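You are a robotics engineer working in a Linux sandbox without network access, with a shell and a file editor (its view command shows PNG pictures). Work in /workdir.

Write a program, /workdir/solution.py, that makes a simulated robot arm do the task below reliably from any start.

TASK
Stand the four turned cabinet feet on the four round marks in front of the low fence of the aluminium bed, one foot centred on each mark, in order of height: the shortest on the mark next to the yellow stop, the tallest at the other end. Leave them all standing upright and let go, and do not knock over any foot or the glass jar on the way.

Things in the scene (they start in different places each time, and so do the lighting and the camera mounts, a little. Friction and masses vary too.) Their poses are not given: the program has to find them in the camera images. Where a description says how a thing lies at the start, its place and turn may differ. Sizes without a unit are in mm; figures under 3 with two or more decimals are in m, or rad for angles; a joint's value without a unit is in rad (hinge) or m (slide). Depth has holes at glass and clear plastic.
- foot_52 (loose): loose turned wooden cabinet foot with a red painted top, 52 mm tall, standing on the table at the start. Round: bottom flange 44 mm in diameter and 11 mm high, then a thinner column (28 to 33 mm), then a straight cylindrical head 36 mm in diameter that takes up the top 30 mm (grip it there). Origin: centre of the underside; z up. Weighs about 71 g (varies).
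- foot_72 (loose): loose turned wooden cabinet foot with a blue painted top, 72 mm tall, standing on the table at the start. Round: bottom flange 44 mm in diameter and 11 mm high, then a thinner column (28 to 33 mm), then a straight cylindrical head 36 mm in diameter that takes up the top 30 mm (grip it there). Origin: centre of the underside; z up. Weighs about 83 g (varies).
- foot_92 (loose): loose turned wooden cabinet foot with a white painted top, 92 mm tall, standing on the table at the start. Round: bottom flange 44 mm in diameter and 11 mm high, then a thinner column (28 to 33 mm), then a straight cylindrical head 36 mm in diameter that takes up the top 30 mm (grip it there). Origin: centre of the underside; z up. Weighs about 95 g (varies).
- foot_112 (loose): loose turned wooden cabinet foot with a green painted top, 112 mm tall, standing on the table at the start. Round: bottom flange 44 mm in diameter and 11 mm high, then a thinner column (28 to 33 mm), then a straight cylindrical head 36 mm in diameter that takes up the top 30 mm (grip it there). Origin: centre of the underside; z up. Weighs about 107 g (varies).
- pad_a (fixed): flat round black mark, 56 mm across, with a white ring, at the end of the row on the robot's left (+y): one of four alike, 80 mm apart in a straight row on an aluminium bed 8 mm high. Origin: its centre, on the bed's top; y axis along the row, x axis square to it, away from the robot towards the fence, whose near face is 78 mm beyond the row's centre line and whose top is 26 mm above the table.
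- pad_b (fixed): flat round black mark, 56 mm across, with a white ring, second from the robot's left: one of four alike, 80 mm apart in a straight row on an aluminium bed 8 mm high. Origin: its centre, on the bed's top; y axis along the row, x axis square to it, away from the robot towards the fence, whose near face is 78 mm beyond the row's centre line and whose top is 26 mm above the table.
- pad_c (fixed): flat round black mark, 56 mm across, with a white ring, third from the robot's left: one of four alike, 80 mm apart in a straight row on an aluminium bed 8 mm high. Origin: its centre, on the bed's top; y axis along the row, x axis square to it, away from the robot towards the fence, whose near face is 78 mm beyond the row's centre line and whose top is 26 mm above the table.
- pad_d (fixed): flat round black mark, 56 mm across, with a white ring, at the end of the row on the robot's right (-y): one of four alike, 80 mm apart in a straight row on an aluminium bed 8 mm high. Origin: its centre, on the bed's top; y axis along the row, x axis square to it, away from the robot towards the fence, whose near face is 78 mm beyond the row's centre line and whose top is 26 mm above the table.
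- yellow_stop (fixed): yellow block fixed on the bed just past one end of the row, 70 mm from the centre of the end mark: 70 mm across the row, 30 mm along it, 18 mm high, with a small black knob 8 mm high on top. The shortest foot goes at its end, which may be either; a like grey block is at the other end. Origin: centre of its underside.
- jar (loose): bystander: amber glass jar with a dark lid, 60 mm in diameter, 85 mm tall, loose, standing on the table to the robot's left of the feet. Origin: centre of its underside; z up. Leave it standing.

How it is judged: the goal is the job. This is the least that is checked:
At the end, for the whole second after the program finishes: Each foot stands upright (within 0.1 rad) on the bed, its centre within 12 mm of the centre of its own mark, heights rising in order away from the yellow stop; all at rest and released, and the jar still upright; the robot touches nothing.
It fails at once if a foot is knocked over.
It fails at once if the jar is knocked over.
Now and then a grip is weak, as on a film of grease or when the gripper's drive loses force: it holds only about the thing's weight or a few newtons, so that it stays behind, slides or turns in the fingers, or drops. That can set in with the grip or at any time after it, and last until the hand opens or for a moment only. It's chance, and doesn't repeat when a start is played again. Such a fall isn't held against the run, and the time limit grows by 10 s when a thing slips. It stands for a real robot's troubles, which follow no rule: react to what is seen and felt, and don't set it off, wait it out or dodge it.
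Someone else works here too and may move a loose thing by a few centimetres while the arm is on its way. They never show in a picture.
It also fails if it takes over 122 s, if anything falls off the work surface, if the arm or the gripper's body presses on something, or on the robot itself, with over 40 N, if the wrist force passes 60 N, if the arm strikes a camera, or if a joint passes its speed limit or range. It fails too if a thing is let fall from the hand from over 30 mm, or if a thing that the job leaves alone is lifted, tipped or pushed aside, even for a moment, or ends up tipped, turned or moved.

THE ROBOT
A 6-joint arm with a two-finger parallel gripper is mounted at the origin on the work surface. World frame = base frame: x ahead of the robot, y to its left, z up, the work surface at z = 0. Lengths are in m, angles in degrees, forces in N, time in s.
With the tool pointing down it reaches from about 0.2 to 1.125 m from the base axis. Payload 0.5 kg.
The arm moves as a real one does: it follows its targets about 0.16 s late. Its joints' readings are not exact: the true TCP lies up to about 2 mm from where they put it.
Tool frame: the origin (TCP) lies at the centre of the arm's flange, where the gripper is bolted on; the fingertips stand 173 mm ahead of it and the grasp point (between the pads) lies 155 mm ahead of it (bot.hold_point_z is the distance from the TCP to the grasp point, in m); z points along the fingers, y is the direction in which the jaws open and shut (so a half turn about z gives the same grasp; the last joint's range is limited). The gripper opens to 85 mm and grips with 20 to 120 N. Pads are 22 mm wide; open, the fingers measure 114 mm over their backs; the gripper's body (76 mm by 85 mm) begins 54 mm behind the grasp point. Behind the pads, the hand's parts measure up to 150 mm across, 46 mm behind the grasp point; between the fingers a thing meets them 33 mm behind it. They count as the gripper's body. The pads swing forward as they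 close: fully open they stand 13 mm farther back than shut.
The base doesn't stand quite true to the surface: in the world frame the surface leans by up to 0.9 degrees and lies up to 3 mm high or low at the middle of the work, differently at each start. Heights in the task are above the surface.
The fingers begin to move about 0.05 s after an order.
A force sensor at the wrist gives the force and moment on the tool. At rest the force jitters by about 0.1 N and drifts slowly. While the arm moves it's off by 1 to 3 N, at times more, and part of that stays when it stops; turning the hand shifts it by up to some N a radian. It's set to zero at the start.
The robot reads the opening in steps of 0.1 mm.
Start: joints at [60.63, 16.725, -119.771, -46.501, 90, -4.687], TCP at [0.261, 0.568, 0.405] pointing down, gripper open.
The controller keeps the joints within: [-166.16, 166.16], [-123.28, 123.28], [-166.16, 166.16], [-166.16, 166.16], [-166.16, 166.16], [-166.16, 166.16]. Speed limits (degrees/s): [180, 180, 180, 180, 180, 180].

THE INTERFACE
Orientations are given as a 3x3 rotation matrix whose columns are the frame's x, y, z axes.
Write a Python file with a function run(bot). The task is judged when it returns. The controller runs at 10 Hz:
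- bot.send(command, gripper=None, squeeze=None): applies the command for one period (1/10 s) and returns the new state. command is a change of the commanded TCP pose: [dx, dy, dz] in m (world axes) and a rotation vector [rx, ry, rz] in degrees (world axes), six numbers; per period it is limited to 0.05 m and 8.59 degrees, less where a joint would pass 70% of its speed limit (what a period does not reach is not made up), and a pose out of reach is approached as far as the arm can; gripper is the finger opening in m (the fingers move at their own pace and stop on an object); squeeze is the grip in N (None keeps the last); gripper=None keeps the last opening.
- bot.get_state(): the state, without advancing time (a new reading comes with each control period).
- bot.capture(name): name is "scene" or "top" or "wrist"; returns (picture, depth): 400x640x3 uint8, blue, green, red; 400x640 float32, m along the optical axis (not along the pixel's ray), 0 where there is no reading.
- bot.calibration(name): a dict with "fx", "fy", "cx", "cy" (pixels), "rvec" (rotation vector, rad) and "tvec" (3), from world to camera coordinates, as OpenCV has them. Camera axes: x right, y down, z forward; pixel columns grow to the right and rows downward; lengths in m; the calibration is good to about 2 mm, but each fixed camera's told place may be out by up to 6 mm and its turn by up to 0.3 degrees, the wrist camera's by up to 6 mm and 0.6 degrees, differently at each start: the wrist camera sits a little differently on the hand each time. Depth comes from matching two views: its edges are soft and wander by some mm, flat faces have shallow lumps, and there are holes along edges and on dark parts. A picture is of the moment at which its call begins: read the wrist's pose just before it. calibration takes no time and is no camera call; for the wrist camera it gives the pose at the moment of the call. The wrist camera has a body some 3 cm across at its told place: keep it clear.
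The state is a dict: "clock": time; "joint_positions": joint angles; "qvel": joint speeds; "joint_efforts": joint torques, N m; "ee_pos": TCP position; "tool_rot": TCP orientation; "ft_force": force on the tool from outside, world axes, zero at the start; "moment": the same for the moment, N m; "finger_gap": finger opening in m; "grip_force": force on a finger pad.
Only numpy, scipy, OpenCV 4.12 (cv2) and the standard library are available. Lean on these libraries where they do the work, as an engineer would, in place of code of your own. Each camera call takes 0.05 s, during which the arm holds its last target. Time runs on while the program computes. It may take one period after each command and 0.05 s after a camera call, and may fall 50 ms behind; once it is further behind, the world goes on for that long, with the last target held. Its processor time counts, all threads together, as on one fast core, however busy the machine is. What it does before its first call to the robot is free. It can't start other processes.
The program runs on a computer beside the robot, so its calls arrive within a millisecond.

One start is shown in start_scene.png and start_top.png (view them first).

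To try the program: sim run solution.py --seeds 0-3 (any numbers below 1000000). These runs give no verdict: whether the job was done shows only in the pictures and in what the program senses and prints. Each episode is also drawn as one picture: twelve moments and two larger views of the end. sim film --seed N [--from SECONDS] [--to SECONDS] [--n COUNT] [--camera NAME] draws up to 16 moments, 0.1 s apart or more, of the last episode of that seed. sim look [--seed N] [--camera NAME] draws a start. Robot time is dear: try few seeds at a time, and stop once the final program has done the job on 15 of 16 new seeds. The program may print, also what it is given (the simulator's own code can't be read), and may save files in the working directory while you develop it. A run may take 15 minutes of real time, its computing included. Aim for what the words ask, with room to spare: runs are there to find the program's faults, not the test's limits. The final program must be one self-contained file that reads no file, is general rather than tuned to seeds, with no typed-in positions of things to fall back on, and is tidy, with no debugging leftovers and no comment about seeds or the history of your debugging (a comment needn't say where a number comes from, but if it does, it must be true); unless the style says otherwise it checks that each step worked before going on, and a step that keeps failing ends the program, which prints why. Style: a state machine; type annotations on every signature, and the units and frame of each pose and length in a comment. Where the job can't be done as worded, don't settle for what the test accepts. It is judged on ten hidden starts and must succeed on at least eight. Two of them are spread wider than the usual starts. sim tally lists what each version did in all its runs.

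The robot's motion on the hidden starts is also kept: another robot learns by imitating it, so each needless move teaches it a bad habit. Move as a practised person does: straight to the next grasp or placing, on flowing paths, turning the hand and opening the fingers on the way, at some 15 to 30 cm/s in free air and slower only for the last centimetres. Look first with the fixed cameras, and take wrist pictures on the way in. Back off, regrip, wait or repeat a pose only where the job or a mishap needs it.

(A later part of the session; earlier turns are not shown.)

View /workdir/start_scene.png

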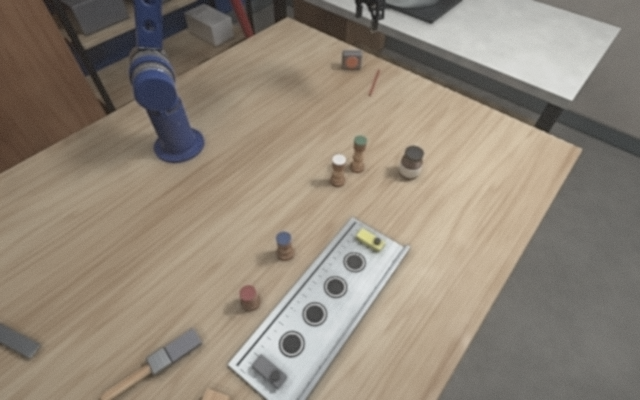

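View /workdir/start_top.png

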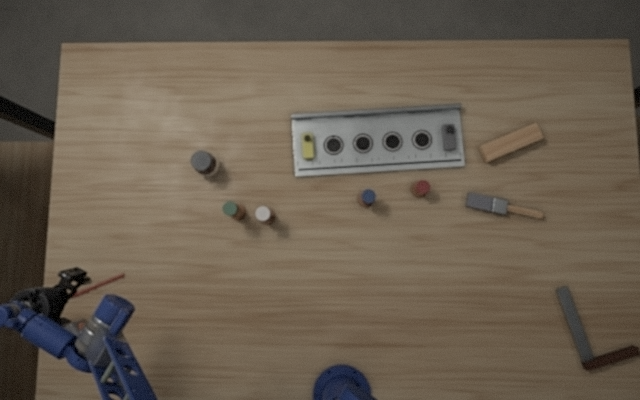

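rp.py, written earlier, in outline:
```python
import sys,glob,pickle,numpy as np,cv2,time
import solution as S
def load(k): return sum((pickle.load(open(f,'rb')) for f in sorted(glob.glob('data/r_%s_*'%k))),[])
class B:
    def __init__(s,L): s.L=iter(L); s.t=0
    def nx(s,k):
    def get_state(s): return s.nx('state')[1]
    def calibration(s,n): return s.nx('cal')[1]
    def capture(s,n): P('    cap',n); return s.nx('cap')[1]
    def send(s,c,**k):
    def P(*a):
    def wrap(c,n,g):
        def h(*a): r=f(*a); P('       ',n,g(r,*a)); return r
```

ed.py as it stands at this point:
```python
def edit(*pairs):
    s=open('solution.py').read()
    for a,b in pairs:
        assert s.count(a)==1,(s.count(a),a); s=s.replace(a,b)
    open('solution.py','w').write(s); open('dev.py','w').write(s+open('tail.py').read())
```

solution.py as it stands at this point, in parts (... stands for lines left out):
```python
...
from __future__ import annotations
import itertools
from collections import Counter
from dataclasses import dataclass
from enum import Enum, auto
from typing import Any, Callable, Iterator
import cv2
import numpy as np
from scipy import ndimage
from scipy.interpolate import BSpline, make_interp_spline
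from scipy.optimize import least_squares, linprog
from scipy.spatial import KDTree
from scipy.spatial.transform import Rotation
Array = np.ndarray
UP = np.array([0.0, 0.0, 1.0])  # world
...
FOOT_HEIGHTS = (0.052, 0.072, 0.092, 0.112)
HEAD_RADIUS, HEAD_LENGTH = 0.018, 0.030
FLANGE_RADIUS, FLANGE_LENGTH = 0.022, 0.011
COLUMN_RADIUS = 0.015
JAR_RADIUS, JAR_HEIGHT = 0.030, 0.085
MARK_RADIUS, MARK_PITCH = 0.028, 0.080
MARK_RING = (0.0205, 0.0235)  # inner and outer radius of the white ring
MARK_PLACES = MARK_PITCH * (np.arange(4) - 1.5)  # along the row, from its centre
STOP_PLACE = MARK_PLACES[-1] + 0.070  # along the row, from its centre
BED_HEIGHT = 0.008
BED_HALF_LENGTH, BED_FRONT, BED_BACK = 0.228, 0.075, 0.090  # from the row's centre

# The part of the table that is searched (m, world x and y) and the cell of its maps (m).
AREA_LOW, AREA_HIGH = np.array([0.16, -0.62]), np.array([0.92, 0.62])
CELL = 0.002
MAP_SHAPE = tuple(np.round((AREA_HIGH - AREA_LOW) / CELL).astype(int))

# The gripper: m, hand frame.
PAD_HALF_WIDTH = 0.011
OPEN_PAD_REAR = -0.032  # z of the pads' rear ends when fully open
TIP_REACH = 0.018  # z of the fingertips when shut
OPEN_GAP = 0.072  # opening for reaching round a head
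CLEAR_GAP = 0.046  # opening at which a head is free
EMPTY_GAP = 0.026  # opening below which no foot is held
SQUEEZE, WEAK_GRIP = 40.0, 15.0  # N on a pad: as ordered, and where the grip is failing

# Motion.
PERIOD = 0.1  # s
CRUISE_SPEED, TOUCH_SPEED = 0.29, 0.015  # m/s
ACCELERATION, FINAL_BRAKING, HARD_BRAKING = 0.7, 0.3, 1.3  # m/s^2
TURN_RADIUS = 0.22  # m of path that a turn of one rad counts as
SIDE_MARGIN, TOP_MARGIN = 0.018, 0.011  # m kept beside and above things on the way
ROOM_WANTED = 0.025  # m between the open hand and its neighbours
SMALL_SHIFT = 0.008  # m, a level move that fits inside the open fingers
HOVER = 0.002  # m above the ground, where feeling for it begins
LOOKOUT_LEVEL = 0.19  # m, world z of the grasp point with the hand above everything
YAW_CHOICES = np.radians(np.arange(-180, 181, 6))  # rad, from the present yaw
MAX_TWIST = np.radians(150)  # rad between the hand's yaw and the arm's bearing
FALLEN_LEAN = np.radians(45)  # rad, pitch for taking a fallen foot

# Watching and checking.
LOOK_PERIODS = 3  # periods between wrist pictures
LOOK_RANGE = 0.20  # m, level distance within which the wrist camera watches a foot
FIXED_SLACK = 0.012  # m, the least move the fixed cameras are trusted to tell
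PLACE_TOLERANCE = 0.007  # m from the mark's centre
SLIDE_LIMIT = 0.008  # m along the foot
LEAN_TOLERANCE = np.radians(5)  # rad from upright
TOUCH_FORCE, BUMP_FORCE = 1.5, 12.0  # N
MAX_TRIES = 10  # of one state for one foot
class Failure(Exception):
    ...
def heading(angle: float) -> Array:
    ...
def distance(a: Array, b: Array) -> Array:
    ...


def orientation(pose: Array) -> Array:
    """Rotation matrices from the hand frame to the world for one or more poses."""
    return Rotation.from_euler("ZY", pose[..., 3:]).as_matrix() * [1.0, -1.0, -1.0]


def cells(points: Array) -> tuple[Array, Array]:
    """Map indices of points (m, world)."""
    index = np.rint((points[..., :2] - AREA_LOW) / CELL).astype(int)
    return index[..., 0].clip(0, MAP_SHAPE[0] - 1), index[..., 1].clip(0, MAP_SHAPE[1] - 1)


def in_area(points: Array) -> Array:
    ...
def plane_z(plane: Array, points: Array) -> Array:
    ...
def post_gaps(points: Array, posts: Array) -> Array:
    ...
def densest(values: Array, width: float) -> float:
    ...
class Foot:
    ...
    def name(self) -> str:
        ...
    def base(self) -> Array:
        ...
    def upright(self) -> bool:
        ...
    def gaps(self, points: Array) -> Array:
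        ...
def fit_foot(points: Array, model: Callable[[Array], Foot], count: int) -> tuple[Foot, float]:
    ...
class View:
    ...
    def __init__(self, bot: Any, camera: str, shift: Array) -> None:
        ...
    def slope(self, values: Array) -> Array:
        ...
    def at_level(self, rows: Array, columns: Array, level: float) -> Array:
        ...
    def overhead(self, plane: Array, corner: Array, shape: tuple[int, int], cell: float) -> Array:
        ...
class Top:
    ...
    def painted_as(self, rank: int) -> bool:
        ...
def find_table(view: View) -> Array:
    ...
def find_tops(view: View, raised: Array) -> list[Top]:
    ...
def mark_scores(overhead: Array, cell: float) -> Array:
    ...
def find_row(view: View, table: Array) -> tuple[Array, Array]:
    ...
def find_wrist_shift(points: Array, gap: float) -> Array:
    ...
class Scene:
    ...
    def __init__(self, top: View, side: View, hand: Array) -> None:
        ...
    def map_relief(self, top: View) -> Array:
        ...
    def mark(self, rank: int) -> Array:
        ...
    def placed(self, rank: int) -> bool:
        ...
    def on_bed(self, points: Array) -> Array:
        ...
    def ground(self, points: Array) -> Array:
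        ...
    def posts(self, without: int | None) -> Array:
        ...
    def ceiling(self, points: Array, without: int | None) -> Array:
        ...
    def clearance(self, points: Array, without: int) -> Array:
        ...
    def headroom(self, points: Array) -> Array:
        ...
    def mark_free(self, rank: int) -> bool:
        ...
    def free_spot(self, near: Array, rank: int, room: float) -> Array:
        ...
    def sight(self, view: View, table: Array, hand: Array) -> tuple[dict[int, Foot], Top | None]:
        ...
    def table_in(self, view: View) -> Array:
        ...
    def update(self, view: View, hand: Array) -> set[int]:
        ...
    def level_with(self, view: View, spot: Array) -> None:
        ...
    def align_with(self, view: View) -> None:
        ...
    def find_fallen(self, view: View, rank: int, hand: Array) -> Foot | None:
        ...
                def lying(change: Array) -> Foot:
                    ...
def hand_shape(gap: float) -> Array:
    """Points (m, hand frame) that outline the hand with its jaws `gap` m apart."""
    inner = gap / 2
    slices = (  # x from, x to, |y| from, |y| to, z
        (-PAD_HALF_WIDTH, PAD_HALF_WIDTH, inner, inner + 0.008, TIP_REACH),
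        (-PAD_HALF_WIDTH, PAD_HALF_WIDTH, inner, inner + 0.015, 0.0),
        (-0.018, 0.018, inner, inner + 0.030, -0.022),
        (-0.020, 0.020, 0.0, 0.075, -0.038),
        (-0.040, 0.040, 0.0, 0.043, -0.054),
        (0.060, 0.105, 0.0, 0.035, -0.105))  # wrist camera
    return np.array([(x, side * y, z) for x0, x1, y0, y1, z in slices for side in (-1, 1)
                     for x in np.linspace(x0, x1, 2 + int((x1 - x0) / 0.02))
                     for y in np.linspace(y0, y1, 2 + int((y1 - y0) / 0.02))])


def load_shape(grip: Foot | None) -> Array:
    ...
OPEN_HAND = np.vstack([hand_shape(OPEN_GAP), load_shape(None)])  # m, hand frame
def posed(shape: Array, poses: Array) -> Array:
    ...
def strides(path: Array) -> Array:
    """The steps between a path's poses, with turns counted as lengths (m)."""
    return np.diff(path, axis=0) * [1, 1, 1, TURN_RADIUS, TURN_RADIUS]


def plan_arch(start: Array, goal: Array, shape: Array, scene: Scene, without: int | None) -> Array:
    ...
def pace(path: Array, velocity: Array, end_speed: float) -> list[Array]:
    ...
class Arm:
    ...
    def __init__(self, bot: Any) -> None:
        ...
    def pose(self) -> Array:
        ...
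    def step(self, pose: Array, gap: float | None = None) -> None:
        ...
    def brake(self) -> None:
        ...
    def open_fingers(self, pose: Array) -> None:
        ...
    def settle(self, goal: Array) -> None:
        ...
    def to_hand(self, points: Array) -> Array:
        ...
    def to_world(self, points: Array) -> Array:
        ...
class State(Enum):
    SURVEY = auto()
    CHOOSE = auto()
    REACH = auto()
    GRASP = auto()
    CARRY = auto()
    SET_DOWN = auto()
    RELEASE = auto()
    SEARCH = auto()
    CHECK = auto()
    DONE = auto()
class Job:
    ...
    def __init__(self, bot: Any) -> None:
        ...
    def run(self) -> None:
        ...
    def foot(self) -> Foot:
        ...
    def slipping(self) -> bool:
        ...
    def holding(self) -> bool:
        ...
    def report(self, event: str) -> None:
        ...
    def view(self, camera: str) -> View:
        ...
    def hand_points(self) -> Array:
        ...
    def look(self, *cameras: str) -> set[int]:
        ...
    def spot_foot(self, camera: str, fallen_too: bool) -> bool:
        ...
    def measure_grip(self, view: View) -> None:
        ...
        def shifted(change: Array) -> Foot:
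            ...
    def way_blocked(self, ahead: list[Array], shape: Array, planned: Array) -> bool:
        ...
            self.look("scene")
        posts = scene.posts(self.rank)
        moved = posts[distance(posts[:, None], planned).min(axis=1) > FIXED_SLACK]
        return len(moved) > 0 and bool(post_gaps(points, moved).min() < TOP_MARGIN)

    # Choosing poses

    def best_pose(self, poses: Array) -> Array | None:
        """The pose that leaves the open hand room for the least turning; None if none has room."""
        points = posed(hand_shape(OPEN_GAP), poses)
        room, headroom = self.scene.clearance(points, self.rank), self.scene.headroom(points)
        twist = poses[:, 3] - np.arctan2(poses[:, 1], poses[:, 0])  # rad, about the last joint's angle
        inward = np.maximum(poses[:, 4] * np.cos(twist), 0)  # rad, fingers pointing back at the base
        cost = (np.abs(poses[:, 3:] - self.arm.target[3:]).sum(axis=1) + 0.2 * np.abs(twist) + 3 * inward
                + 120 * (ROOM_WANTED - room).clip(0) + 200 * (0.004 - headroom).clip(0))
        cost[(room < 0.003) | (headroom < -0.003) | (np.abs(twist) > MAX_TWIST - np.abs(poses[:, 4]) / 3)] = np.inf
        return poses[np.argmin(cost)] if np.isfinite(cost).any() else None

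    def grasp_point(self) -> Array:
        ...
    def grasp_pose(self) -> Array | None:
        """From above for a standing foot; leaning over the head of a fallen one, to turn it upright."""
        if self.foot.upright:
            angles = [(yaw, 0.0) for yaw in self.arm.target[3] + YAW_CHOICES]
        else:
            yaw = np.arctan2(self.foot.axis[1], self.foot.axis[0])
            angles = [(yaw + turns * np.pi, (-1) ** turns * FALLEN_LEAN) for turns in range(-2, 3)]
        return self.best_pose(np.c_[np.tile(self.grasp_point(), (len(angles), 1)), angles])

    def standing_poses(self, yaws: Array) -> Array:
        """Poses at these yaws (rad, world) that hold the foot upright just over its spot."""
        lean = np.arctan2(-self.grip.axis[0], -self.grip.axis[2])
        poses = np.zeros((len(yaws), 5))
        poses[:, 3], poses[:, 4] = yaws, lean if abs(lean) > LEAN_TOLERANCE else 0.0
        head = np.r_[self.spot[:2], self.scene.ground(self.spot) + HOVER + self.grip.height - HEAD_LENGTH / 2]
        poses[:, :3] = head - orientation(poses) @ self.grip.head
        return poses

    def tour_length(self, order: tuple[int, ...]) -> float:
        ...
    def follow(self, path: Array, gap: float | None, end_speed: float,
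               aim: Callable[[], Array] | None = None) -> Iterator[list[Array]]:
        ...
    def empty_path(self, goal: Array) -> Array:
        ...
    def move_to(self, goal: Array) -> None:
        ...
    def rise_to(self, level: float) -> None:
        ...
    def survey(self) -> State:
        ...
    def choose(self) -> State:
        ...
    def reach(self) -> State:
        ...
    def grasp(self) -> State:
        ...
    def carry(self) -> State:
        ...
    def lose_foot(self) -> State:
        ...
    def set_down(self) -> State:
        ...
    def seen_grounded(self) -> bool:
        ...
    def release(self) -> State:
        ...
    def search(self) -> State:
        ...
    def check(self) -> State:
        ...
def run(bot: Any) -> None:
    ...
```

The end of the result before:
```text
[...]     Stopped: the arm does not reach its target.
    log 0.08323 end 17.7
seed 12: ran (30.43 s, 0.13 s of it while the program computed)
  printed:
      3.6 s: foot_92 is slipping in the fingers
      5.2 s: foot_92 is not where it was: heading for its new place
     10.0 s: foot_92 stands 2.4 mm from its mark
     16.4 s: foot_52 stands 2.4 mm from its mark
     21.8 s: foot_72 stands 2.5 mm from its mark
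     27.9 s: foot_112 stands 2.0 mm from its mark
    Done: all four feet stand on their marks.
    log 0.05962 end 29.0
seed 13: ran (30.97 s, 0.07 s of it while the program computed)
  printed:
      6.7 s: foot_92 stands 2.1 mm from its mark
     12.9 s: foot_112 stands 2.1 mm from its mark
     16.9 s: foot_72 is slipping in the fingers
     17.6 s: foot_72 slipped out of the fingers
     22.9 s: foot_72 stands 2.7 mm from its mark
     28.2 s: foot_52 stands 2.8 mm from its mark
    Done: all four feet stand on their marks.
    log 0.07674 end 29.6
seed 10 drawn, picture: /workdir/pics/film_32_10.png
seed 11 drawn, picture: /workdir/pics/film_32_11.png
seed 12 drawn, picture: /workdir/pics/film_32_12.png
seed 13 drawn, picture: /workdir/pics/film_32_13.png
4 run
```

```bash
cd /workdir; python3 rp.py 0.08323 10 18 v| grep -v -e align_w -e level_w -e 'cap '; python3 rp.py 0.05962 3.4 6.3| grep -v -e align_w -e level_w -e 'cap '; python3 -c "
from rp import *
for e in [e for e in load('0.08323') if e[0]=='send'][-45::3]: print(round(e[1]['clock'],2),e[1]['joint_positions'],e[1]['qvel'])"
```

View /workdir/pics/film_32_11.png

```text
  6.8 s: foot_72 stands 2.3 mm from its mark
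10.05 [547.2   5.5  85.8] cmd [10.6  3.6  3.4] F [-0.9 -0.6 -1.1] gap 35.0 39.9
          tgt [562.5   8.2  95.1] [65.3  0. ] tilt [-0.68, 0.08]
10.15 [555.6   8.   91.1] cmd [17.5  6.   2.5] F [-0.3 -0.1 -0.3] gap 35.0 39.9
          tgt [579.9  14.2  97.5] [65.3  0. ] tilt [-0.5, 0.07]
        fit_foot (array([-2.3,  0. ,  1.4]), array([  0.5,   0. , -57.3]), 1.0, 608)
        sight 
10.30 [577.7  14.   99.3] cmd [22.9  7.8  1.7] F [-0.2 -1.1  0.1] gap 40.9 0.0
          tgt [602.8  22.   99.2] [65.3  0. ] tilt [0.13, 0.02]
 10.3 s: foot_92 is slipping in the fingers
        carry [683.3  48.9   7.5]
== ('carry', 2)
10.40 [594.5  19.4 104.6] cmd [10.6  3.6  0.8] F [ 0.3 -0.4  0.5] gap 55.6 0.0
          tgt [613.5  25.6  99.9] [65.3  0. ] tilt [0.48, 0.0]
        fit_foot (array([-5.2,  0. , -4.9]), array([  5.8,   0. , -57. ]), 0.32, 396)
10.55 [612.6  25.4 107.4] cmd [ 0.7 -0.3  0.1] F [0.4 0.3 1. ] gap 70.0 0.5
          tgt [614.1  25.3 100. ] [66.5  0. ] tilt [0.7, -0.0]
10.65 [615.9  26.8 107.1] cmd [ 1.6 -0.7  0.2] F [-0.5  2.1  6.5] gap 64.3 1.7
          tgt [615.7  24.6 100.2] [69.4  0. ] tilt [0.7, 0.11]
10.75 [616.   26.7 104.8] cmd [ 2.6 -1.2  0.3] F [-0.2 -0.4  0.1] gap 49.5 0.1
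          tgt [618.3  23.4 100.5] [74.1  0. ] tilt [0.31, 0.1]
        fit_foot (array([-0.6,  0. ,  9.7]), array([  2. ,   0. , -57.3]), 0.69, 222)
        sight 
10.90 [618.2  26.6 104.3] cmd [ 3.4 -1.7  4.2] F [-0.3  0.3 -0.5] gap 26.7 0.0
          tgt [621.7  21.7 104.7] [80.2  0. ] tilt [0.18, 0.1]
        sight 0:[ 528.4 -165.6   35.6] 1:[682.1 -31.4  62.7] 2:[569.8   8.4  78.2] 3:[ 421.  -165.5   97.7] jar [389.4 469.9  79.4]
11.05 [621.   26.5 105.3] cmd [ 3.1 -1.5  2.2] F [ 0.2 -0.5  0.6] gap 4.2 0.0
          tgt [624.8  20.2 106.9] [85.7  0. ] tilt [-0.0, 0.11]
 11.1 s: foot_92 slipped out of the fingers
        carry [633.5  15.6   7.6]
== ('search', 2)
11.15 [622.9  26.4 106.1] cmd [0. 0. 0.] F [ 0.2  0.3 -0.1] gap 6.0 0.0
          tgt [624.8  20.2 106.9] [85.7  0. ] tilt [-0.1, 0.11]
11.25 [624.1  26.3 106.6] cmd [0. 0. 0.] F [ 0.4 -0.3  0. ] gap 21.0 0.0
          tgt [624.8  20.2 106.9] [85.7  0. ] tilt [-0.11, 0.11]
11.35 [624.3  25.1 106.7] cmd [0. 0. 0.] F [0.6 0.1 0.3] gap 35.9 0.0
          tgt [624.8  20.2 106.9] [85.7  0. ] tilt [-0.14, 0.07]
11.45 [624.5  23.6 106.7] cmd [0. 0. 0.] F [ 0.4 -0.3  0.1] gap 50.9 0.0
          tgt [624.8  20.2 106.9] [85.7  0. ] tilt [-0.13, 0.05]
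        sight 
        sight 0:[ 528.2 -165.9   34.8] 3:[ 420.7 -164.6   94.4] jar [383.6 477.9  77.8]
        sight 0:[ 528.5 -165.4   34.1] 1:[682.3 -31.6  62.5] 3:[ 419.9 -165.    95.1] jar [389.2 470.2  78.2]
11.70 [624.8  21.3 106.8] cmd [0.  0.  3.9] F [ 0.7 -0.   0.1] gap 72.0 0.0
          tgt [624.8  20.2 110.7] [85.7  0. ] tilt [-0.15, 0.03]
11.80 [624.2  20.9 108.3] cmd [ 0.  -0.   9.9] F [ 0.8 -0.3 -0.3] gap 72.0 0.0
          tgt [624.8  20.2 120.6] [85.7  0. ] tilt [-0.31, 0.03]
11.90 [624.2  20.8 115.9] cmd [ 0.   0.  16.6] F [ 0.4 -0.1 -0.4] gap 72.0 0.0
          tgt [624.8  20.2 137.2] [85.7  0. ] tilt [-0.32, 0.03]
12.00 [624.7  20.8 129.8] cmd [ 0.   0.  16.1] F [0.5 0.4 0.1] gap 72.0 0.0
          tgt [624.8  20.2 153.3] [85.7  0. ] tilt [-0.22, 0.02]
12.10 [625.3  20.8 146. ] cmd [ 0.  -0.  13.2] F [0.3 0.3 0.7] gap 72.0 0.0
          tgt [624.8  20.2 166.5] [85.7  0. ] tilt [-0.08, 0.01]
12.20 [625.5  20.7 160.8] cmd [ 0.   0.  10.3] F [ 0.7 -0.2  0.3] gap 72.0 0.0
          tgt [624.8  20.2 176.8] [85.7  0. ] tilt [0.02, 0.01]
12.30 [625.5  20.7 172.7] cmd [0.  0.  7.2] F [ 0.4 -0.3  0.1] gap 72.0 0.0
          tgt [624.8  20.2 184. ] [85.7  0. ] tilt [0.06, 0.01]
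12.40 [625.5  20.7 181.4] cmd [0.  0.  3.5] F [ 0.9 -0.4  0.6] gap 72.0 0.0
          tgt [624.8  20.2 187.5] [85.7  0. ] tilt [0.07, 0.01]
12.50 [625.4  20.7 186.7] cmd [ 0.  -0.   2.5] F [ 0.2 -0.5  0.1] gap 72.0 0.0
          tgt [624.8  20.2 190. ] [85.7  0. ] tilt [0.06, 0.01]
        sight 
        fit_foot (array([554.8,   7.4,  16. ]), array([57.3, -0.7, -1.4]), 0.67, 1078)
        fit_foot (array([493.2,   7.1,  14.6]), array([-57.2,   1. ,  -3.5]), 0.99, 1078)
12.65 [625.2  20.7 190.4] cmd [0. 0. 0.] F [ 0.3  0.1 -0.1] gap 72.0 0.0
          tgt [624.8  20.2 190. ] [85.7  0. ] tilt [0.02, 0.01]
12.75 [625.1  20.8 190.8] cmd [0. 0. 0.] F [ 0.5 -0.3 -0.3] gap 72.0 0.0
          tgt [624.8  20.2 190. ] [85.7  0. ] tilt [-0.02, 0.01]
12.85 [625.   20.8 190.8] cmd [0. 0. 0.] F [ 0.4 -0.1 -0.4] gap 72.0 0.0
          tgt [624.8  20.2 190. ] [85.7  0. ] tilt [-0.04, 0.01]
        sight 
        fit_foot (array([554.6,   6.6,  16.2]), array([57.3, -1.3, -1.1]), 0.72, 1054)
        fit_foot (array([493.1,   7.1,  14.5]), array([-57.2,   1. ,  -3.5]), 1.0, 1054)
 12.8 s: foot_92 was found on its side
== ('choose', 2)
== ('reach', 2)
13.00 [625.   20.7 190.8] cmd [-1.2 -1.2 -0.8] F [ 0.4 -0.3 -0.3] gap 72.0 0.0
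          tgt [623.6  20.1 189.2] [85.  -0.4] tilt [-0.04, 0.01]
13.10 [625.1  20.9 190.8] cmd [-3.8 -3.4 -2.4] F [ 0.6 -0.   0.4] gap 72.0 0.0
          tgt [620.3  19.8 186.9] [82.8 -1.5] tilt [-0.03, 0.24]
        sight 
        fit_foot (array([555.2,   5.9,  15.2]), array([57.2, -1.8, -2.5]), 0.72, 1064)
        fit_foot (array([493.3,   7.1,  14.6]), array([-57.2,   0.9,  -3.3]), 1.0, 1064)
13.25 [624.   20.6 190.3] cmd [-6.7 -5.5 -4. ] F [-0.2  0.1  0.9] gap 72.0 0.0
          tgt [614.8  19.2 183.1] [79.1 -3.4] tilt [0.4, 1.37]
13.35 [619.6  20.4 187.5] cmd [-10.5  -7.5  -5.9] F [ 0.7 -0.  -0.2] gap 72.0 0.0
          tgt [607.   18.5 177.8] [74.  -6.1] tilt [0.75, 2.77]
13.45 [613.3  19.7 183.5] cmd [-14.1  -8.2  -7.5] F [ 0.9  0.4 -0.2] gap 72.0 0.0
          tgt [597.8  17.6 171.4] [67.9 -9.3] tilt [1.63, 4.83]
        sight 
        fit_foot (array([553.4,   4.6,  15.8]), array([57.2, -3.2, -1.8]), 0.75, 1063)
        fit_foot (array([492.5,   6.9,  14.7]), array([-57.2,   0.8,  -3.3]), 1.0, 1063)
13.60 [602.3  18.1 178.3] cmd [-16.1  -7.3  -8. ] F [-0.9 -0.6 -0.3] gap 72.0 0.0
          tgt [588.1  16.5 165. ] [ 61.8 -12.4] tilt [3.6, 7.87]
13.70 [596.3  17.2 176.5] cmd [-17.2  -6.   -8.5] F [-0.5 -0.6  0.5] gap 72.0 0.0
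          tgt [578.6  15.5 158.6] [ 55.6 -15.6] tilt [5.83, 9.77]
13.80 [587.7  16.1 171.2] cmd [-18.3  -4.5  -8.9] F [-1.1 -0.   0.5] gap 72.0 0.0
          tgt [569.2  14.6 152.2] [ 49.5 -18.8] tilt [8.43, 11.62]
        sight 1:[682.4 -32.3  64.8]
13.95 [574.8  14.6 162. ] cmd [-19.1  -2.8  -9.4] F [-0.5 -0.6 -1.1] gap 72.0 0.0
          tgt [559.9  13.6 145.8] [ 43.4 -22. ] tilt [12.07, 13.47]
14.05 [568.9  13.6 158. ] cmd [-19.6  -1.  -10. ] F [-1.9 -0.4  0.7] gap 72.0 0.0
          tgt [550.5  12.7 139.3] [ 37.3 -25.2] tilt [15.19, 14.12]
14.15 [560.4  12.6 151.6] cmd [-19.8   0.9 -10.7] F [-2.  -0.9 -1.2] gap 72.0 0.0
          tgt [541.3  11.7 132.4] [ 31.2 -28.3] tilt [18.69, 14.32]
        sight 1:[681.6 -31.8  65.1]
        fit_foot (array([545.7,   6.2,  15.4]), array([57.2, -1.5, -3.1]), 0.83, 1412)
        fit_foot (array([492.2,   7.4,  15.2]), array([-57.2,   0.9,  -3.2]), 1.0, 1412)
14.30 [547.5  11.5 141.3] cmd [-19.7   3.1 -11.3] F [-1.8 -0.3 -1.4] gap 72.0 0.0
          tgt [531.9  11.1 125.4] [ 25.1 -31.5] tilt [23.13, 13.85]
14.40 [541.4  11.1 137.2] cmd [-19.2   4.8 -12.4] F [-1.8 -0.3 -0.3] gap 72.0 0.0
          tgt [522.6  10.3 117.6] [ 19.  -34.6] tilt [26.53, 12.97]
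14.50 [532.9   8.8 129.9] cmd [-18.    6.3 -13.5] F [-2.  -0.7 -0.8] gap 72.0 0.0
          tgt [513.6   9.4 109. ] [ 13.1 -37.7] tilt [30.04, 11.17]
        sight 1:[680.7 -32.5  65. ]
        fit_foot (array([492.2,   7.8,  15.8]), array([-57.2,   1.4,  -3. ]), 1.0, 1649)
        fit_foot (array([544.5,   6.7,  15.7]), array([57.2, -1.1, -3.6]), 0.86, 1649)
14.65 [520.5   6.2 117.4] cmd [-15.3   7.2 -13.4] F [-2.7  0.5 -1.3] gap 72.0 0.0
          tgt [505.6   8.9 100.3] [  7.8 -40.4] tilt [33.97, 8.16]
14.75 [514.6   5.1 111.6] cmd [-12.3   7.  -13.8] F [-2.9  1.3 -1.6] gap 72.0 0.0
          tgt [498.8   8.3  90.7] [  3.3 -42.8] tilt [36.45, 5.81]
14.85 [507.8   4.7 102.6] cmd [ -8.    5.3 -12.9] F [-3.5  2.3 -1.3] gap 72.0 0.0
          tgt [494.1   7.9  80.7] [  0.2 -44.4] tilt [38.5, 3.25]
        sight 1:[680.2 -33.   64.7]
        fit_foot (array([491.9,   8.1,  16.1]), array([-57.2,   1.3,  -2.8]), 1.0, 2105)
        fit_foot (array([544.7,   7.3,  15.8]), array([57.2, -0.9, -3.6]), 0.87, 2105)
15.00 [499.6   5.   88.6] cmd [ -3.1   2.2 -10.2] F [-3.4  0.8 -2.1] gap 72.0 0.0
          tgt [492.1   7.9  71.6] [ -1. -45.] tilt [40.03, 0.57]
15.10 [497.8   5.2  82.5] cmd [ -0.2   0.1 -12.6] F [-3.3  1.4 -0.8] gap 72.0 0.0
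          tgt [492.    8.   59.1] [ -1. -45.] tilt [40.3, -0.33]
15.20 [500.3   5.9  73.2] cmd [ -0.    0.  -13.2] F [-4.   1.2 -1.8] gap 72.0 0.0
          tgt [491.9   8.   45.8] [ -1. -45.] tilt [40.34, -0.69]
        sight 
        fit_foot (array([544.8,   6.8,  15.9]), array([57.2, -1.5, -3.6]), 0.86, 2636)
        fit_foot (array([491.9,   8.4,  16.2]), array([-57.2,   1.4,  -2.6]), 1.0, 2636)
15.35 [504.5   7.3  57.5] cmd [  0.    0.2 -10.2] F [-3.3  1.4 -2. ] gap 72.0 0.0
          tgt [491.9   8.2  35.6] [ -1. -45.] tilt [40.1, -0.73]
15.45 [506.5   8.1  49.1] cmd [ 0.   0.1 -7.4] F [-3.1  0.3 -1.9] gap 72.0 0.0
          tgt [491.9   8.3  28.2] [ -1. -45.] tilt [39.93, -0.7]
15.55 [508.3   8.7  41.4] cmd [ 0.   0.  -3.2] F [-2.8  1.3 -2.3] gap 72.0 0.0
          tgt [491.9   8.4  25. ] [ -1. -45.] tilt [39.78, -0.66]
        sight 
        fit_foot (array([546. ,   7.2,  16. ]), array([57.2, -1.4, -3.6]), 0.87, 3729)
        fit_foot (array([492.1,   8.6,  16.2]), array([-57.2,   1.3,  -2.7]), 1.0, 3729)
15.70 [509.7   9.2  35.3] cmd [ 0.1  0.2 -2.8] F [-3.   1.  -1.3] gap 72.0 0.0
          tgt [492.1   8.6  22.2] [ -1. -45.] tilt [39.67, -0.64]
15.80 [510.2   9.3  33.3] cmd [0. 0. 0.] F [-3.   0.9 -1.3] gap 72.0 0.0
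          tgt [492.1   8.6  22.2] [ -1. -45.] tilt [39.64, -0.63]
15.90 [510.5   9.4  32.3] cmd [0. 0. 0.] F [-3.1  0.6 -1.5] gap 72.0 0.0
          tgt [492.1   8.6  22.2] [ -1. -45.] tilt [39.63, -0.64]
16.00 [510.6   9.4  32.1] cmd [0. 0. 0.] F [-3.   1.1 -1.6] gap 72.0 0.0
          tgt [492.1   8.6  22.2] [ -1. -45.] tilt [39.63, -0.64]
16.10 [510.6   9.4  31.8] cmd [-10.   -0.8  -9.9] F [-2.9  1.4 -1.6] gap 72.0 0.0
          tgt [500.6   8.6  22.2] [ -1. -45.] tilt [39.62, -0.64]
16.20 [509.7   9.5  28.7] cmd [-8.5  0.   0. ] F [-3.2  1.  -1.5] gap 72.0 0.0
          tgt [492.1   8.6  22.2] [ -1. -45.] tilt [39.4, -0.61]
16.30 [509.1   9.5  27.3] cmd [0. 0. 0.] F [-2.9  0.9 -1.8] gap 72.0 0.0
          tgt [492.1   8.6  22.2] [ -1. -45.] tilt [39.29, -0.6]
16.40 [508.4   9.6  27.3] cmd [0. 0. 0.] F [-2.8  1.1 -1.8] gap 72.0 0.0
          tgt [492.1   8.6  22.2] [ -1. -45.] tilt [39.22, -0.6]
16.50 [507.3   9.7  27.3] cmd [0. 0. 0.] F [-3.   0.5 -1.5] gap 72.0 0.0
          tgt [492.1   8.6  22.2] [ -1. -45.] tilt [39.11, -0.58]
16.60 [506.6   9.9  27.3] cmd [0. 0. 0.] F [-3.   0.9 -1.6] gap 72.0 0.0
          tgt [492.1   8.6  22.2] [ -1. -45.] tilt [39.04, -0.53]
16.70 [506.2   9.7  27.3] cmd [0. 0. 0.] F [-3.   1.  -1.4] gap 72.0 0.0
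          tgt [492.1   8.6  22.2] [ -1. -45.] tilt [39.0, -0.54]
16.80 [506.    9.1  27.4] cmd [0. 0. 0.] F [-2.9  0.7 -1.9] gap 72.0 0.0
          tgt [492.1   8.6  22.2] [ -1. -45.] tilt [38.98, -0.58]
16.90 [505.9   8.8  27.4] cmd [0. 0. 0.] F [-3.   1.3 -1.6] gap 72.0 0.0
          tgt [492.1   8.6  22.2] [ -1. -45.] tilt [38.97, -0.59]
17.00 [505.8   8.6  27.4] cmd [0. 0. 0.] F [-3.   1.2 -1.8] gap 72.0 0.0
          tgt [492.1   8.6  22.2] [ -1. -45.] tilt [38.96, -0.61]
17.10 [505.7   8.4  27.4] cmd [-10.    0.   -5.1] F [-3.   0.9 -1.9] gap 72.0 0.0
          tgt [495.8   8.6  22.2] [ -1. -45.] tilt [38.95, -0.61]
17.20 [504.5   8.4  27. ] cmd [-3.7  0.   0. ] F [-2.9  0.6 -1.9] gap 72.0 0.0
          tgt [492.1   8.6  22.2] [ -1. -45.] tilt [38.81, -0.61]
17.30 [502.8   8.4  26.7] cmd [0. 0. 0.] F [-3.3  0.9 -1.6] gap 72.0 0.0
          tgt [492.1   8.6  22.2] [ -1. -45.] tilt [38.63, -0.6]
17.40 [502.    8.4  26.7] cmd [0. 0. 0.] F [-3.1  0.8 -1.7] gap 72.0 0.0
          tgt [492.1   8.6  22.2] [ -1. -45.] tilt [38.55, -0.6]
17.50 [501.9   8.4  26.6] cmd [0. 0. 0.] F [-2.9  0.8 -2.1] gap 72.0 0.0
          tgt [492.1   8.6  22.2] [ -1. -45.] tilt [38.53, -0.59]
17.60 [501.6   8.4  26.4] cmd [-9.8  0.1 -4.4] F [-2.1  1.  -2. ] gap 72.0 0.0
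          tgt [492.1   8.6  22.2] [ -1. -45.] tilt [38.5, -0.59]
17.70 [500.2   8.6  25.5] cmd [0. 0. 0.] F [-2.7  0.5 -1.6] gap 72.0 0.0
          tgt [492.1   8.6  22.2] [ -1. -45.] tilt [38.31, -0.57]
Stopped: the arm does not reach its target.
3.45 [371.9 323.   88.2] cmd [13.2 -9.6  1.5] F [-1.4  0.  -0.9] gap 35.0 39.9
        fit_foot (array([-2.3,  0. ,  1.4]), array([  0.7,   0. , -57.3]), 1.0, 671)
        sight 
3.60 [387.8 314.2  92.1] cmd [ 18.6 -13.6   1.5] F [-1.   0.7 -0.1] gap 40.9 0.0
  3.6 s: foot_92 is slipping in the fingers
        carry [675.9 103.3  11.7]
== ('carry', 2)
3.70 [401.1 305.5  93.8] cmd [ 8.1 -5.9  0.7] F [ 0.2 -0.3  0.6] gap 55.6 0.0
        fit_foot (array([-2.8,  0. , 17.4]), array([ -2.6,   0. , -57.2]), 0.81, 369)
3.85 [415.4 295.8  95.5] cmd [0.5 1.2 0.5] F [-0.2  0.4  0.1] gap 70.0 0.1
3.95 [417.7 294.8  95.9] cmd [0.6 1.4 0.6] F [-0.7  0.5  0.3] gap 64.2 0.2
        carry [417.1 293.4  -0.9]
== ('set_down', 2)
4.05 [418.7 295.3  96.3] cmd [ 0.2  0.5 -1.5] F [-1.   0.7  0.3] gap 49.5 0.1
        fit_foot (array([ 0.3,  0. , 18.9]), array([ -1.5,   0. , -57.3]), 0.71, 373)
4.20 [420.  296.1  96.9] cmd [-0.2  0.3 -1.5] F [-1.2  0.6  1.9] gap 37.0 38.1
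== ('release', 2)
4.30 [419.9 296.   96.8] cmd [0.  0.  4.4] F [-0.5  0.4  0.2] gap 42.9 0.0
4.40 [419.8 296.   96.7] cmd [0. 0. 0.] F [-0.2  0.3 -0. ] gap 57.6 0.0
        sight 
== ('search', 2)
4.55 [419.  296.   96.1] cmd [0. 0. 0.] F [-0.9  0.4 -0.2] gap 72.0 0.1
        sight 2:[402.5 303.9  78.2]
== ('choose', 2)
== ('reach', 2)
4.70 [418.5 296.6  97. ] cmd [-0.  -0.   3.3] F [-0.4  0.4 -0.3] gap 72.0 0.1
4.80 [418.4 296.9  99.6] cmd [0.  0.  9.9] F [-0.7  0.3 -1. ] gap 72.0 0.1
4.90 [418.4 297.1 106.8] cmd [ 0.   0.  12.1] F [-0.7  0.5 -0.8] gap 72.0 0.0
        sight 2:[400.3 304.8  78. ]
5.05 [419.2 297.8 121.4] cmd [-1.7  0.7  5.9] F [-0.3  0.3  0.5] gap 72.0 0.0
5.15 [417.8 298.4 127.3] cmd [-6.7  3.   2.2] F [-0.7  0.3 -0. ] gap 72.0 0.0
5.25 [415.4 301.6 131.8] cmd [-8.   3.6 -1.5] F [ 0.2 -0.   0.3] gap 72.0 0.0
        sight 2:[384.6 311.9  76.4]
  5.2 s: foot_92 is not where it was: heading for its new place
== ('reach', 2)
5.40 [405.6 305.4 131.4] cmd [-9.9  4.5  0.1] F [-0.1  0.3 -0. ] gap 72.0 0.0
5.50 [397.4 308.1 130.3] cmd [-6.6  3.  -2.1] F [-0.2 -0.  -0.2] gap 72.0 0.0
        sight 2:[386.3 310.5  75.5]
5.65 [387.9 311.6 128.8] cmd [-0.  -0.3 -6.3] F [-0.7  0.3 -0.9] gap 72.0 0.0
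5.75 [387.3 312.9 128. ] cmd [  0.4  -0.3 -11.1] F [-0.6  0.1  0.8] gap 72.0 0.0
5.85 [387.4 313.  119.7] cmd [  0.2  -0.2 -12.2] F [ 0.1 -0.6  1. ] gap 72.0 0.0
        sight 2:[387.4 309.7  75.4]
6.00 [386.6 312.4 103.7] cmd [ 0.6 -0.5 -9.5] F [-0.7 -0.2 -0.2] gap 72.0 0.0
6.10 [386.7 312.5  95. ] cmd [ 0.3 -0.2 -6.9] F [-0.1  0.   1.2] gap 72.0 0.0
6.20 [386.4 312.3  86.6] cmd [ 0.2 -0.1 -2.8] F [-0.8  0.2  0. ] gap 72.0 0.0
        sight 2:[387.4 309.9  75.5]
 10.0 s: foot_92 stands 2.4 mm from its mark
 16.4 s: foot_52 stands 2.4 mm from its mark
 21.8 s: foot_72 stands 2.5 mm from its mark
 27.9 s: foot_112 stands 2.0 mm from its mark
Done: all four feet stand on their marks.
12.85 [  -2.8   22.2 -122.4  -54.6   90.   -88.5] [ 0.  -0.   0.   0.2  0.  -0. ]
13.25 [  -3.2   22.2 -122.7  -55.3   91.4  -86.3] [-3.4 -0.5 -6.1 -7.4 10.7 16.6]
13.6 [  -5.8   22.2 -127.6  -62.6   98.2  -74.7] [ -7.6   0.  -15.8 -30.7  20.5  37.5]
13.95 [  -8.8   24.4 -135.4  -80.1  105.3  -58.3] [ -6.   10.7 -19.  -54.8  13.9  44. ]
14.3 [ -10.5   32.  -143.4 -107.2  108.1  -39.6] [ -1.7  25.3 -16.5 -75.6   0.1  49. ]
14.65 [ -10.2   45.9 -148.8 -139.9  104.2  -20. ] [  4.3  36.4  -7.3 -75.2 -19.1  45.5]
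15.0 [  -7.6   59.5 -149.8 -163.3   95.9   -6.2] [  5.2  20.    0.2 -26.3 -14.5  18.5]
15.35 [  -6.4   64.3 -147.4 -166.    93.8   -3.8] [ 1.6 10.   6.7 -1.2 -1.1  0.9]
15.7 [  -6.1   66.9 -145.5 -166.1   93.6   -3.7] [ 0.4  2.6  1.9 -0.2 -0.2  0.2]
16.0 [  -6.    67.2 -145.2 -166.1   93.5   -3.7] [ 0.  -0.   0.1 -0.  -0.1 -0. ]
16.3 [  -6.    67.8 -145.1 -166.1   93.5   -3.7] [-0.   0.2 -0.1 -0.1 -0.  -0.9]
16.6 [  -6.    67.8 -145.5 -166.1   93.6   -3.8] [-0.1 -0.  -0.8 -0.1  0.2 -0.1]
16.9 [  -6.2   67.8 -145.6 -166.1   93.6   -3.8] [-0.4  0.  -0.  -0.1  0.  -0. ]
17.2 [  -6.3   67.8 -145.7 -166.1   93.6   -3.9] [-0.3  0.8 -1.9  0.   0.1 -0.3]
17.5 [  -6.3   67.9 -146.1 -166.1   93.6   -3.9] [ 0.   0.2  0.   0.2 -0.  -0. ]
```

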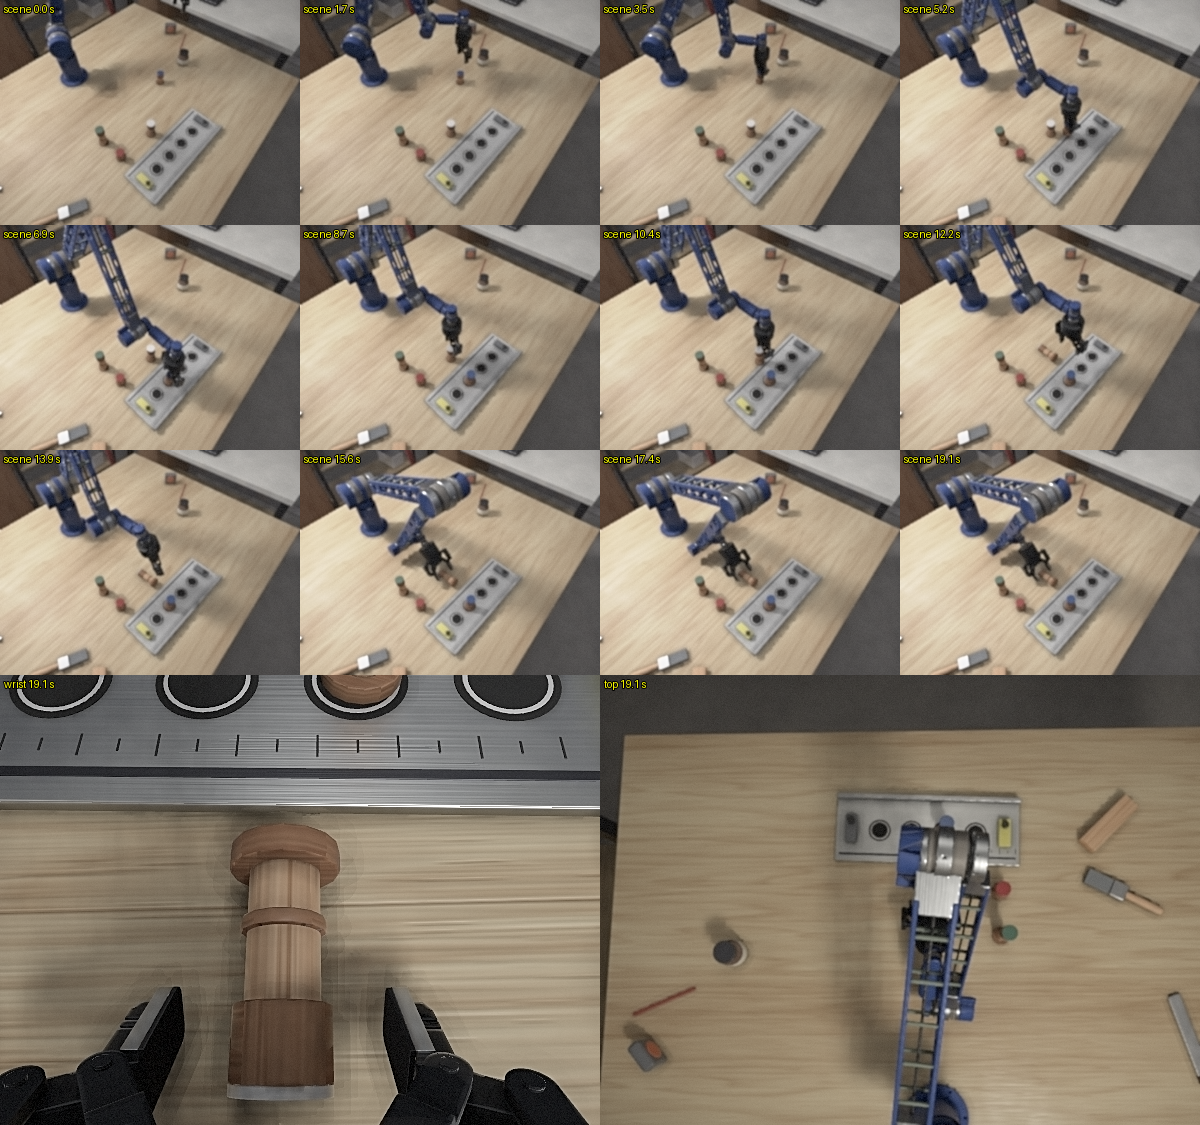

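```bash
cd /workdir; cat > k.py <<'E'
from rp import *
from scipy.optimize import least_squares
St=[e[1] for k in('0.08323','0.05962') for e in load(k) if e[0]=='send']
pickle.dump(St,open('data/states.pkl','wb'))
q=np.radians([s['joint_positions'] for s in St]); p=np.array([s['ee_pos'] for s in St]); R=np.array([s['tool_rot'] for s in St])
e=np.c_[np.cos(q[:,0]),np.sin(q[:,0]),0*q[:,0]]; n=np.cross([0,0,1],e); U=np.tile([0,0,1.],(len(q),1))
d=lambda a:np.sin(a)[:,None]*e+np.cos(a)[:,None]*U
A=np.stack([U,d(q[:,1]),d(q[:,1]-q[:,2]),d(q[:,1]-q[:,2]+q[:,3]),n,R[:,:,2]],-1).reshape(-1,6)
w=np.linalg.lstsq(A,p.ravel(),rcond=None)[0]; print(w*1e3,abs(A@w-p.ravel()).max()*1e3)
E
python3 k.py
```

```text
[241.9 557.4 458.9 146.6  51.1  38.1] 1.1102230246251565e-12
```

```bash
cd /workdir; python3 - <<'E'
from ed import edit
s=open('solution.py').read()
def between(a,b): i=s.index(a); return s[i:s.index(b,i)]
edit(
("# The gripper: m, hand frame.","""# The arm's links (m), fitted to its joint and TCP readings.
SHOULDER_HEIGHT, UPPER_ARM, FOREARM = 0.2419, 0.5574, 0.4589
WRIST_LINK, WRIST_OFFSET, WRIST_TO_GRASP = 0.1466, 0.0511, 0.1928
JOINT_RANGE = np.radians([[-160, -117, -158, -158, 35, -155], [160, 117, -15, 158, 145, 155]])  # rad, as used

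# The gripper: m, hand frame."""),
(between("MAX_TWIST =","\n# Watching"),"FALLEN_LEANS = np.radians(np.arange(15, 71, 5))  # rad, pitches for taking a fallen foot\n"),
("def cells(",'''def arm_posture(poses: Array) -> tuple[Array, Array]:
    """For each pose, the joint angles (rad) and the centres (m, world) of joints 4 and 5."""
    hand_x, _, hand_z = orientation(poses).transpose(2, 0, 1)
    fifth = poses[:, :3] - WRIST_TO_GRASP * hand_z
    bearing = np.arctan2(fifth[:, 1], fifth[:, 0]) - np.arcsin((WRIST_OFFSET / distance(fifth, UP)).clip(0, 1))
    outward = np.c_[np.cos(bearing), np.sin(bearing), np.zeros(len(poses))]
    left = np.cross(UP, outward)
    link = np.cross(hand_z, left)
    link /= np.linalg.norm(link, axis=1, keepdims=True)
    fourth = fifth - WRIST_LINK * link
    out, up = np.sum(fourth * outward, axis=1), fourth[:, 2] - SHOULDER_HEIGHT
    elbow = np.arccos(((out ** 2 + up ** 2 - UPPER_ARM ** 2 - FOREARM ** 2) / (2 * UPPER_ARM * FOREARM)).clip(-1, 1))
    shoulder = np.arctan2(out, up) - np.arctan2(FOREARM * np.sin(elbow), UPPER_ARM + FOREARM * np.cos(elbow))
    bend = np.arctan2(np.sum(link * outward, axis=1), link[:, 2]) - shoulder - elbow
    swing = np.arccos(-np.sum(hand_z * left, axis=1))
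    twist = np.arctan2(np.sum(np.cross(link, hand_x) * hand_z, axis=1), np.sum(link * hand_x, axis=1))
    return np.c_[bearing, shoulder, -elbow, bend, swing, twist], np.stack([fourth, fifth], axis=1)


def cells('''),
("        (0.060, 0.105, 0.0, 0.035, -0.105))  # wrist camera","        (0.060, 0.102, 0.0, 0.035, -0.108),  # wrist camera\n        (-0.040, 0.040, 0.040, 0.040, -0.150))"),
(between("        twist = poses[:, 3]","        return poses[np.argmin(cost)]"),
'''        joints, wrist = arm_posture(poses)
        twist = np.abs(poses[:, 3] - joints[:, 0])  # rad, the hand's yaw from the arm's bearing
        cost = (np.abs(poses[:, 3] - self.arm.target[3]) + 0.2 * twist + extra
                + 120 * (ROOM_WANTED - room).clip(0) + 200 * (0.004 - headroom).clip(0))
        possible = ((room > 0.003) & (headroom > -0.003) & (twist < np.pi)
                    & np.all((joints > JOINT_RANGE[0]) & (joints < JOINT_RANGE[1]), axis=1)
                    & (self.scene.headroom(wrist) > 0.08) & (self.scene.clearance(wrist, self.rank) > 0.08))
        cost[~possible] = np.inf
'''),
('''    def best_pose(self, poses: Array) -> Array | None:
        """The pose that leaves the open hand room for the least turning; None if none has room."""''',
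'''    def best_pose(self, poses: Array, extra: Array | float = 0.0) -> Array | None:
        """The pose in reach that leaves the open hand room for the least turning plus `extra` (rad), if any."""'''),
(between("        if self.foot.upright:\n            angles","    def standing_poses"),
'''        foot, point = self.foot, self.grasp_point()
        if foot.upright:
            return self.best_pose(np.array([(*point, yaw, 0.0) for yaw in self.arm.target[3] + YAW_CHOICES]))
        yaw = np.arctan2(foot.axis[1], foot.axis[0])
        poses = np.array([(*point, yaw + turns * np.pi, (-1) ** turns * lean)
                          for turns in range(-2, 3) for lean in FALLEN_LEANS])
        stood = np.zeros_like(poses)  # the same holds, with the foot upright at the world's origin
        stood[:, 2] = foot.height - HEAD_LENGTH / 2
        stood[:, 4] = poses[:, 4] - np.sign(poses[:, 4]) * np.arccos(foot.axis[2])
        headroom = posed(OPEN_HAND, stood)[..., 2].min(axis=1)
        return self.best_pose(poses, 2 * np.abs(poses[:, 4] + stood[:, 4]) + 200 * (0.015 - headroom).clip(0))

'''),
("[1, 1, 1, TURN_RADIUS, TURN_RADIUS]","[1, 1, 1, YAW_LENGTH, PITCH_LENGTH]"),
("TURN_RADIUS = 0.22  #","YAW_LENGTH, PITCH_LENGTH = 0.22, 0.40  #"),
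)
E
python3 - <<'E'
from rp import *
St=pickle.load(open('data/states.pkl','rb'))
class b: hold_point_z=.1547; get_state=staticmethod(lambda:St[0])
a=S.Arm(b); P=[]
for s in St: a.state=s; P.append(a.pose)
print(abs(np.degrees(S.arm_posture(np.array(P))[0])-[s['joint_positions'] for s in St]).max(0))
E
cat > tip.py <<'E'

_carry=Job.carry
def carry(j):
    h=int(j.bot.b.calibration('top')['tvec'][0]*1e5)
    if hasattr(j,'did') or j.rank!=h%4: return _carry(j)
    j.did=1; a=j.arm
    spot=j.scene.free_spot(np.array([.5,0,0]),j.rank,.13)
    g=np.r_[spot[:2],a.target[2]+.012,(h//4%5-2)*.7,0]
    for _ in j.follow(plan_arch(a.target,g,np.vstack([hand_shape(.036),load_shape(j.grip)]),j.scene,j.rank),None,0): pass
    g2=g+[0,0,-.15*(j.grip.height-.05),0,(.7 if j.rank==0 else .55)*(1 if h//20%2 else -1)]
    for _ in j.follow(np.linspace(g,g2,20),None,0): pass
    for _ in range(8): a.step(a.target,.085)
    g3=g+[0,0,.08,0,0]
    for _ in j.follow(np.linspace(g2,g3,20),None,0): pass
    return j.lose_foot()
Job.carry=carry
E
cat dev.py drop.py > dev_drop.py; cat dev.py tip.py > dev_tip.py; rm data/r_*; sim run dev_drop.py --seeds 11; sim run dev_tip.py --seeds 5-8
```

```text
[0.3 0.3 0.4 1.7 0.8 0.2]
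seed 11: ran (40.18 s, 0.12 s of it while the program computed)
  peaks (forces smoothed over 0.04 s; joint_speed as a share of its limit): {'wrist_N': 12.99, 'joint_speed': 0.46}
  printed:
      6.8 s: foot_72 stands 2.3 mm from its mark
     10.3 s: foot_92 is slipping in the fingers
     11.1 s: foot_92 slipped out of the fingers
     12.8 s: foot_92 was found on its side
     17.9 s: foot_92 has a neighbour that moved: changing course
     19.4 s: foot_92 is slipping in the fingers
     19.6 s: foot_92 is slipping in the fingers
     26.6 s: foot_52 is slipping in the fingers
     27.3 s: foot_52 stands 156.8 mm from its mark
     30.8 s: foot_52 stands 2.6 mm from its mark
     37.5 s: foot_112 stands 1.8 mm from its mark
    Done: all four feet stand on their marks.
    log 0.08323 end 38.8
seed 11 drawn, picture: /workdir/pics/film_33_11.png
1 run
seed 5: ran (61.1 s, 0.15 s of it while the program computed)
  peaks (forces smoothed over 0.04 s; joint_speed as a share of its limit): {'wrist_N': 24.69, 'joint_speed': 0.66}
  printed:
      6.2 s: foot_52 stands 2.1 mm from its mark
     13.2 s: foot_72 stands 0.3 mm from its mark
     22.9 s: foot_112 slipped out of the fingers
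     23.7 s: foot_112 was found on its side
     26.3 s: foot_112 is not under the hand
     30.4 s: foot_112 was found on its side
     31.4 s: foot_112 is not under the hand
     33.8 s: foot_112 was found on its side
     34.9 s: foot_112 is not under the hand
     36.9 s: foot_112 was found on its side
     43.2 s: foot_92 stands 1.2 mm from its mark
     51.4 s: foot_112 stands 252.3 mm from its mark
     58.5 s: foot_112 stands 2.4 mm from its mark
    Done: all four feet stand on their marks.
    log 0.06947 end 59.6
seed 6: ran (34.78 s, 0.13 s of it while the program computed)
  peaks (forces smoothed over 0.04 s; joint_speed as a share of its limit): {'wrist_N': 7.29, 'joint_speed': 0.2}
  printed:
      6.8 s: foot_92 stands 2.2 mm from its mark
     12.3 s: foot_52 stands 2.4 mm from its mark
     18.9 s: foot_112 stands 1.9 mm from its mark
     27.7 s: foot_72 slipped out of the fingers
     32.0 s: foot_72 stands 2.7 mm from its mark
    Done: all four feet stand on their marks.
    log 0.04958 end 33.4
seed 7: ran (48.9 s, 0.1 s of it while the program computed)
  peaks (forces smoothed over 0.04 s; joint_speed as a share of its limit): {'wrist_N': 4.6, 'joint_speed': 0.21}
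  printed:
      7.2 s: foot_112 stands 2.0 mm from its mark
     13.2 s: foot_92 stands 2.1 mm from its mark
     21.6 s: foot_72 slipped out of the fingers
     22.9 s: foot_72 was found on its side
     25.1 s: foot_72 is not under the hand
     26.6 s: foot_72 was found on its side
     27.8 s: foot_72 is not under the hand
     29.2 s: foot_72 was found on its side
     30.4 s: foot_72 is not under the hand
     31.9 s: foot_72 was found on its side
     33.0 s: foot_72 is not under the hand
     34.5 s: foot_72 was found on its side
     35.5 s: foot_72 is not under the hand
     37.0 s: foot_72 was found on its side
     38.1 s: foot_72 is not under the hand
     39.6 s: foot_72 was found on its side
     40.8 s: foot_72 is not under the hand
     42.2 s: foot_72 was found on its side
     43.4 s: foot_72 is not under the hand
     44.9 s: foot_72 was found on its side
     46.0 s: foot_72 is not under the hand
     47.5 s: foot_72 was found on its side
    Stopped: foot_72 is not in place after 10 tries of REACH.
    log 0.06758 end 47.5
seed 8: ran (37.03 s, 0.07 s of it while the program computed)
  peaks (forces smoothed over 0.04 s; joint_speed as a share of its limit): {'wrist_N': 11.47, 'joint_speed': 0.38}; upsets: ['foot_52 was moved 16 mm at 4.6 s']
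  printed:
     10.5 s: foot_92 slipped out of the fingers
     11.6 s: foot_92 was found on its side
     13.7 s: foot_92 is not under the hand
     15.2 s: foot_92 was found on its side
     16.2 s: foot_92 is not under the hand
     17.8 s: foot_92 was found on its side
     18.8 s: foot_92 is not under the hand
     20.3 s: foot_92 was found on its side
     21.4 s: foot_92 is not under the hand
     22.9 s: foot_92 was found on its side
     23.9 s: foot_92 is not under the hand
     25.4 s: foot_92 was found on its side
     26.4 s: foot_92 is not under the hand
     27.9 s: foot_92 was found on its side
     29.0 s: foot_92 is not under the hand
     30.5 s: foot_92 was found on its side
     31.6 s: foot_92 is not under the hand
     33.0 s: foot_92 was found on its side
     34.1 s: foot_92 is not under the hand
     35.6 s: foot_92 was found on its side
    Stopped: foot_92 is not in place after 10 tries of REACH.
    log 0.03911 end 35.6
seed 5 drawn, picture: /workdir/pics/film_37_5.png
seed 6 drawn, picture: /workdir/pics/film_37_6.png
seed 7 drawn, picture: /workdir/pics/film_37_7.png
seed 8 drawn, picture: /workdir/pics/film_37_8.png
4 run
```

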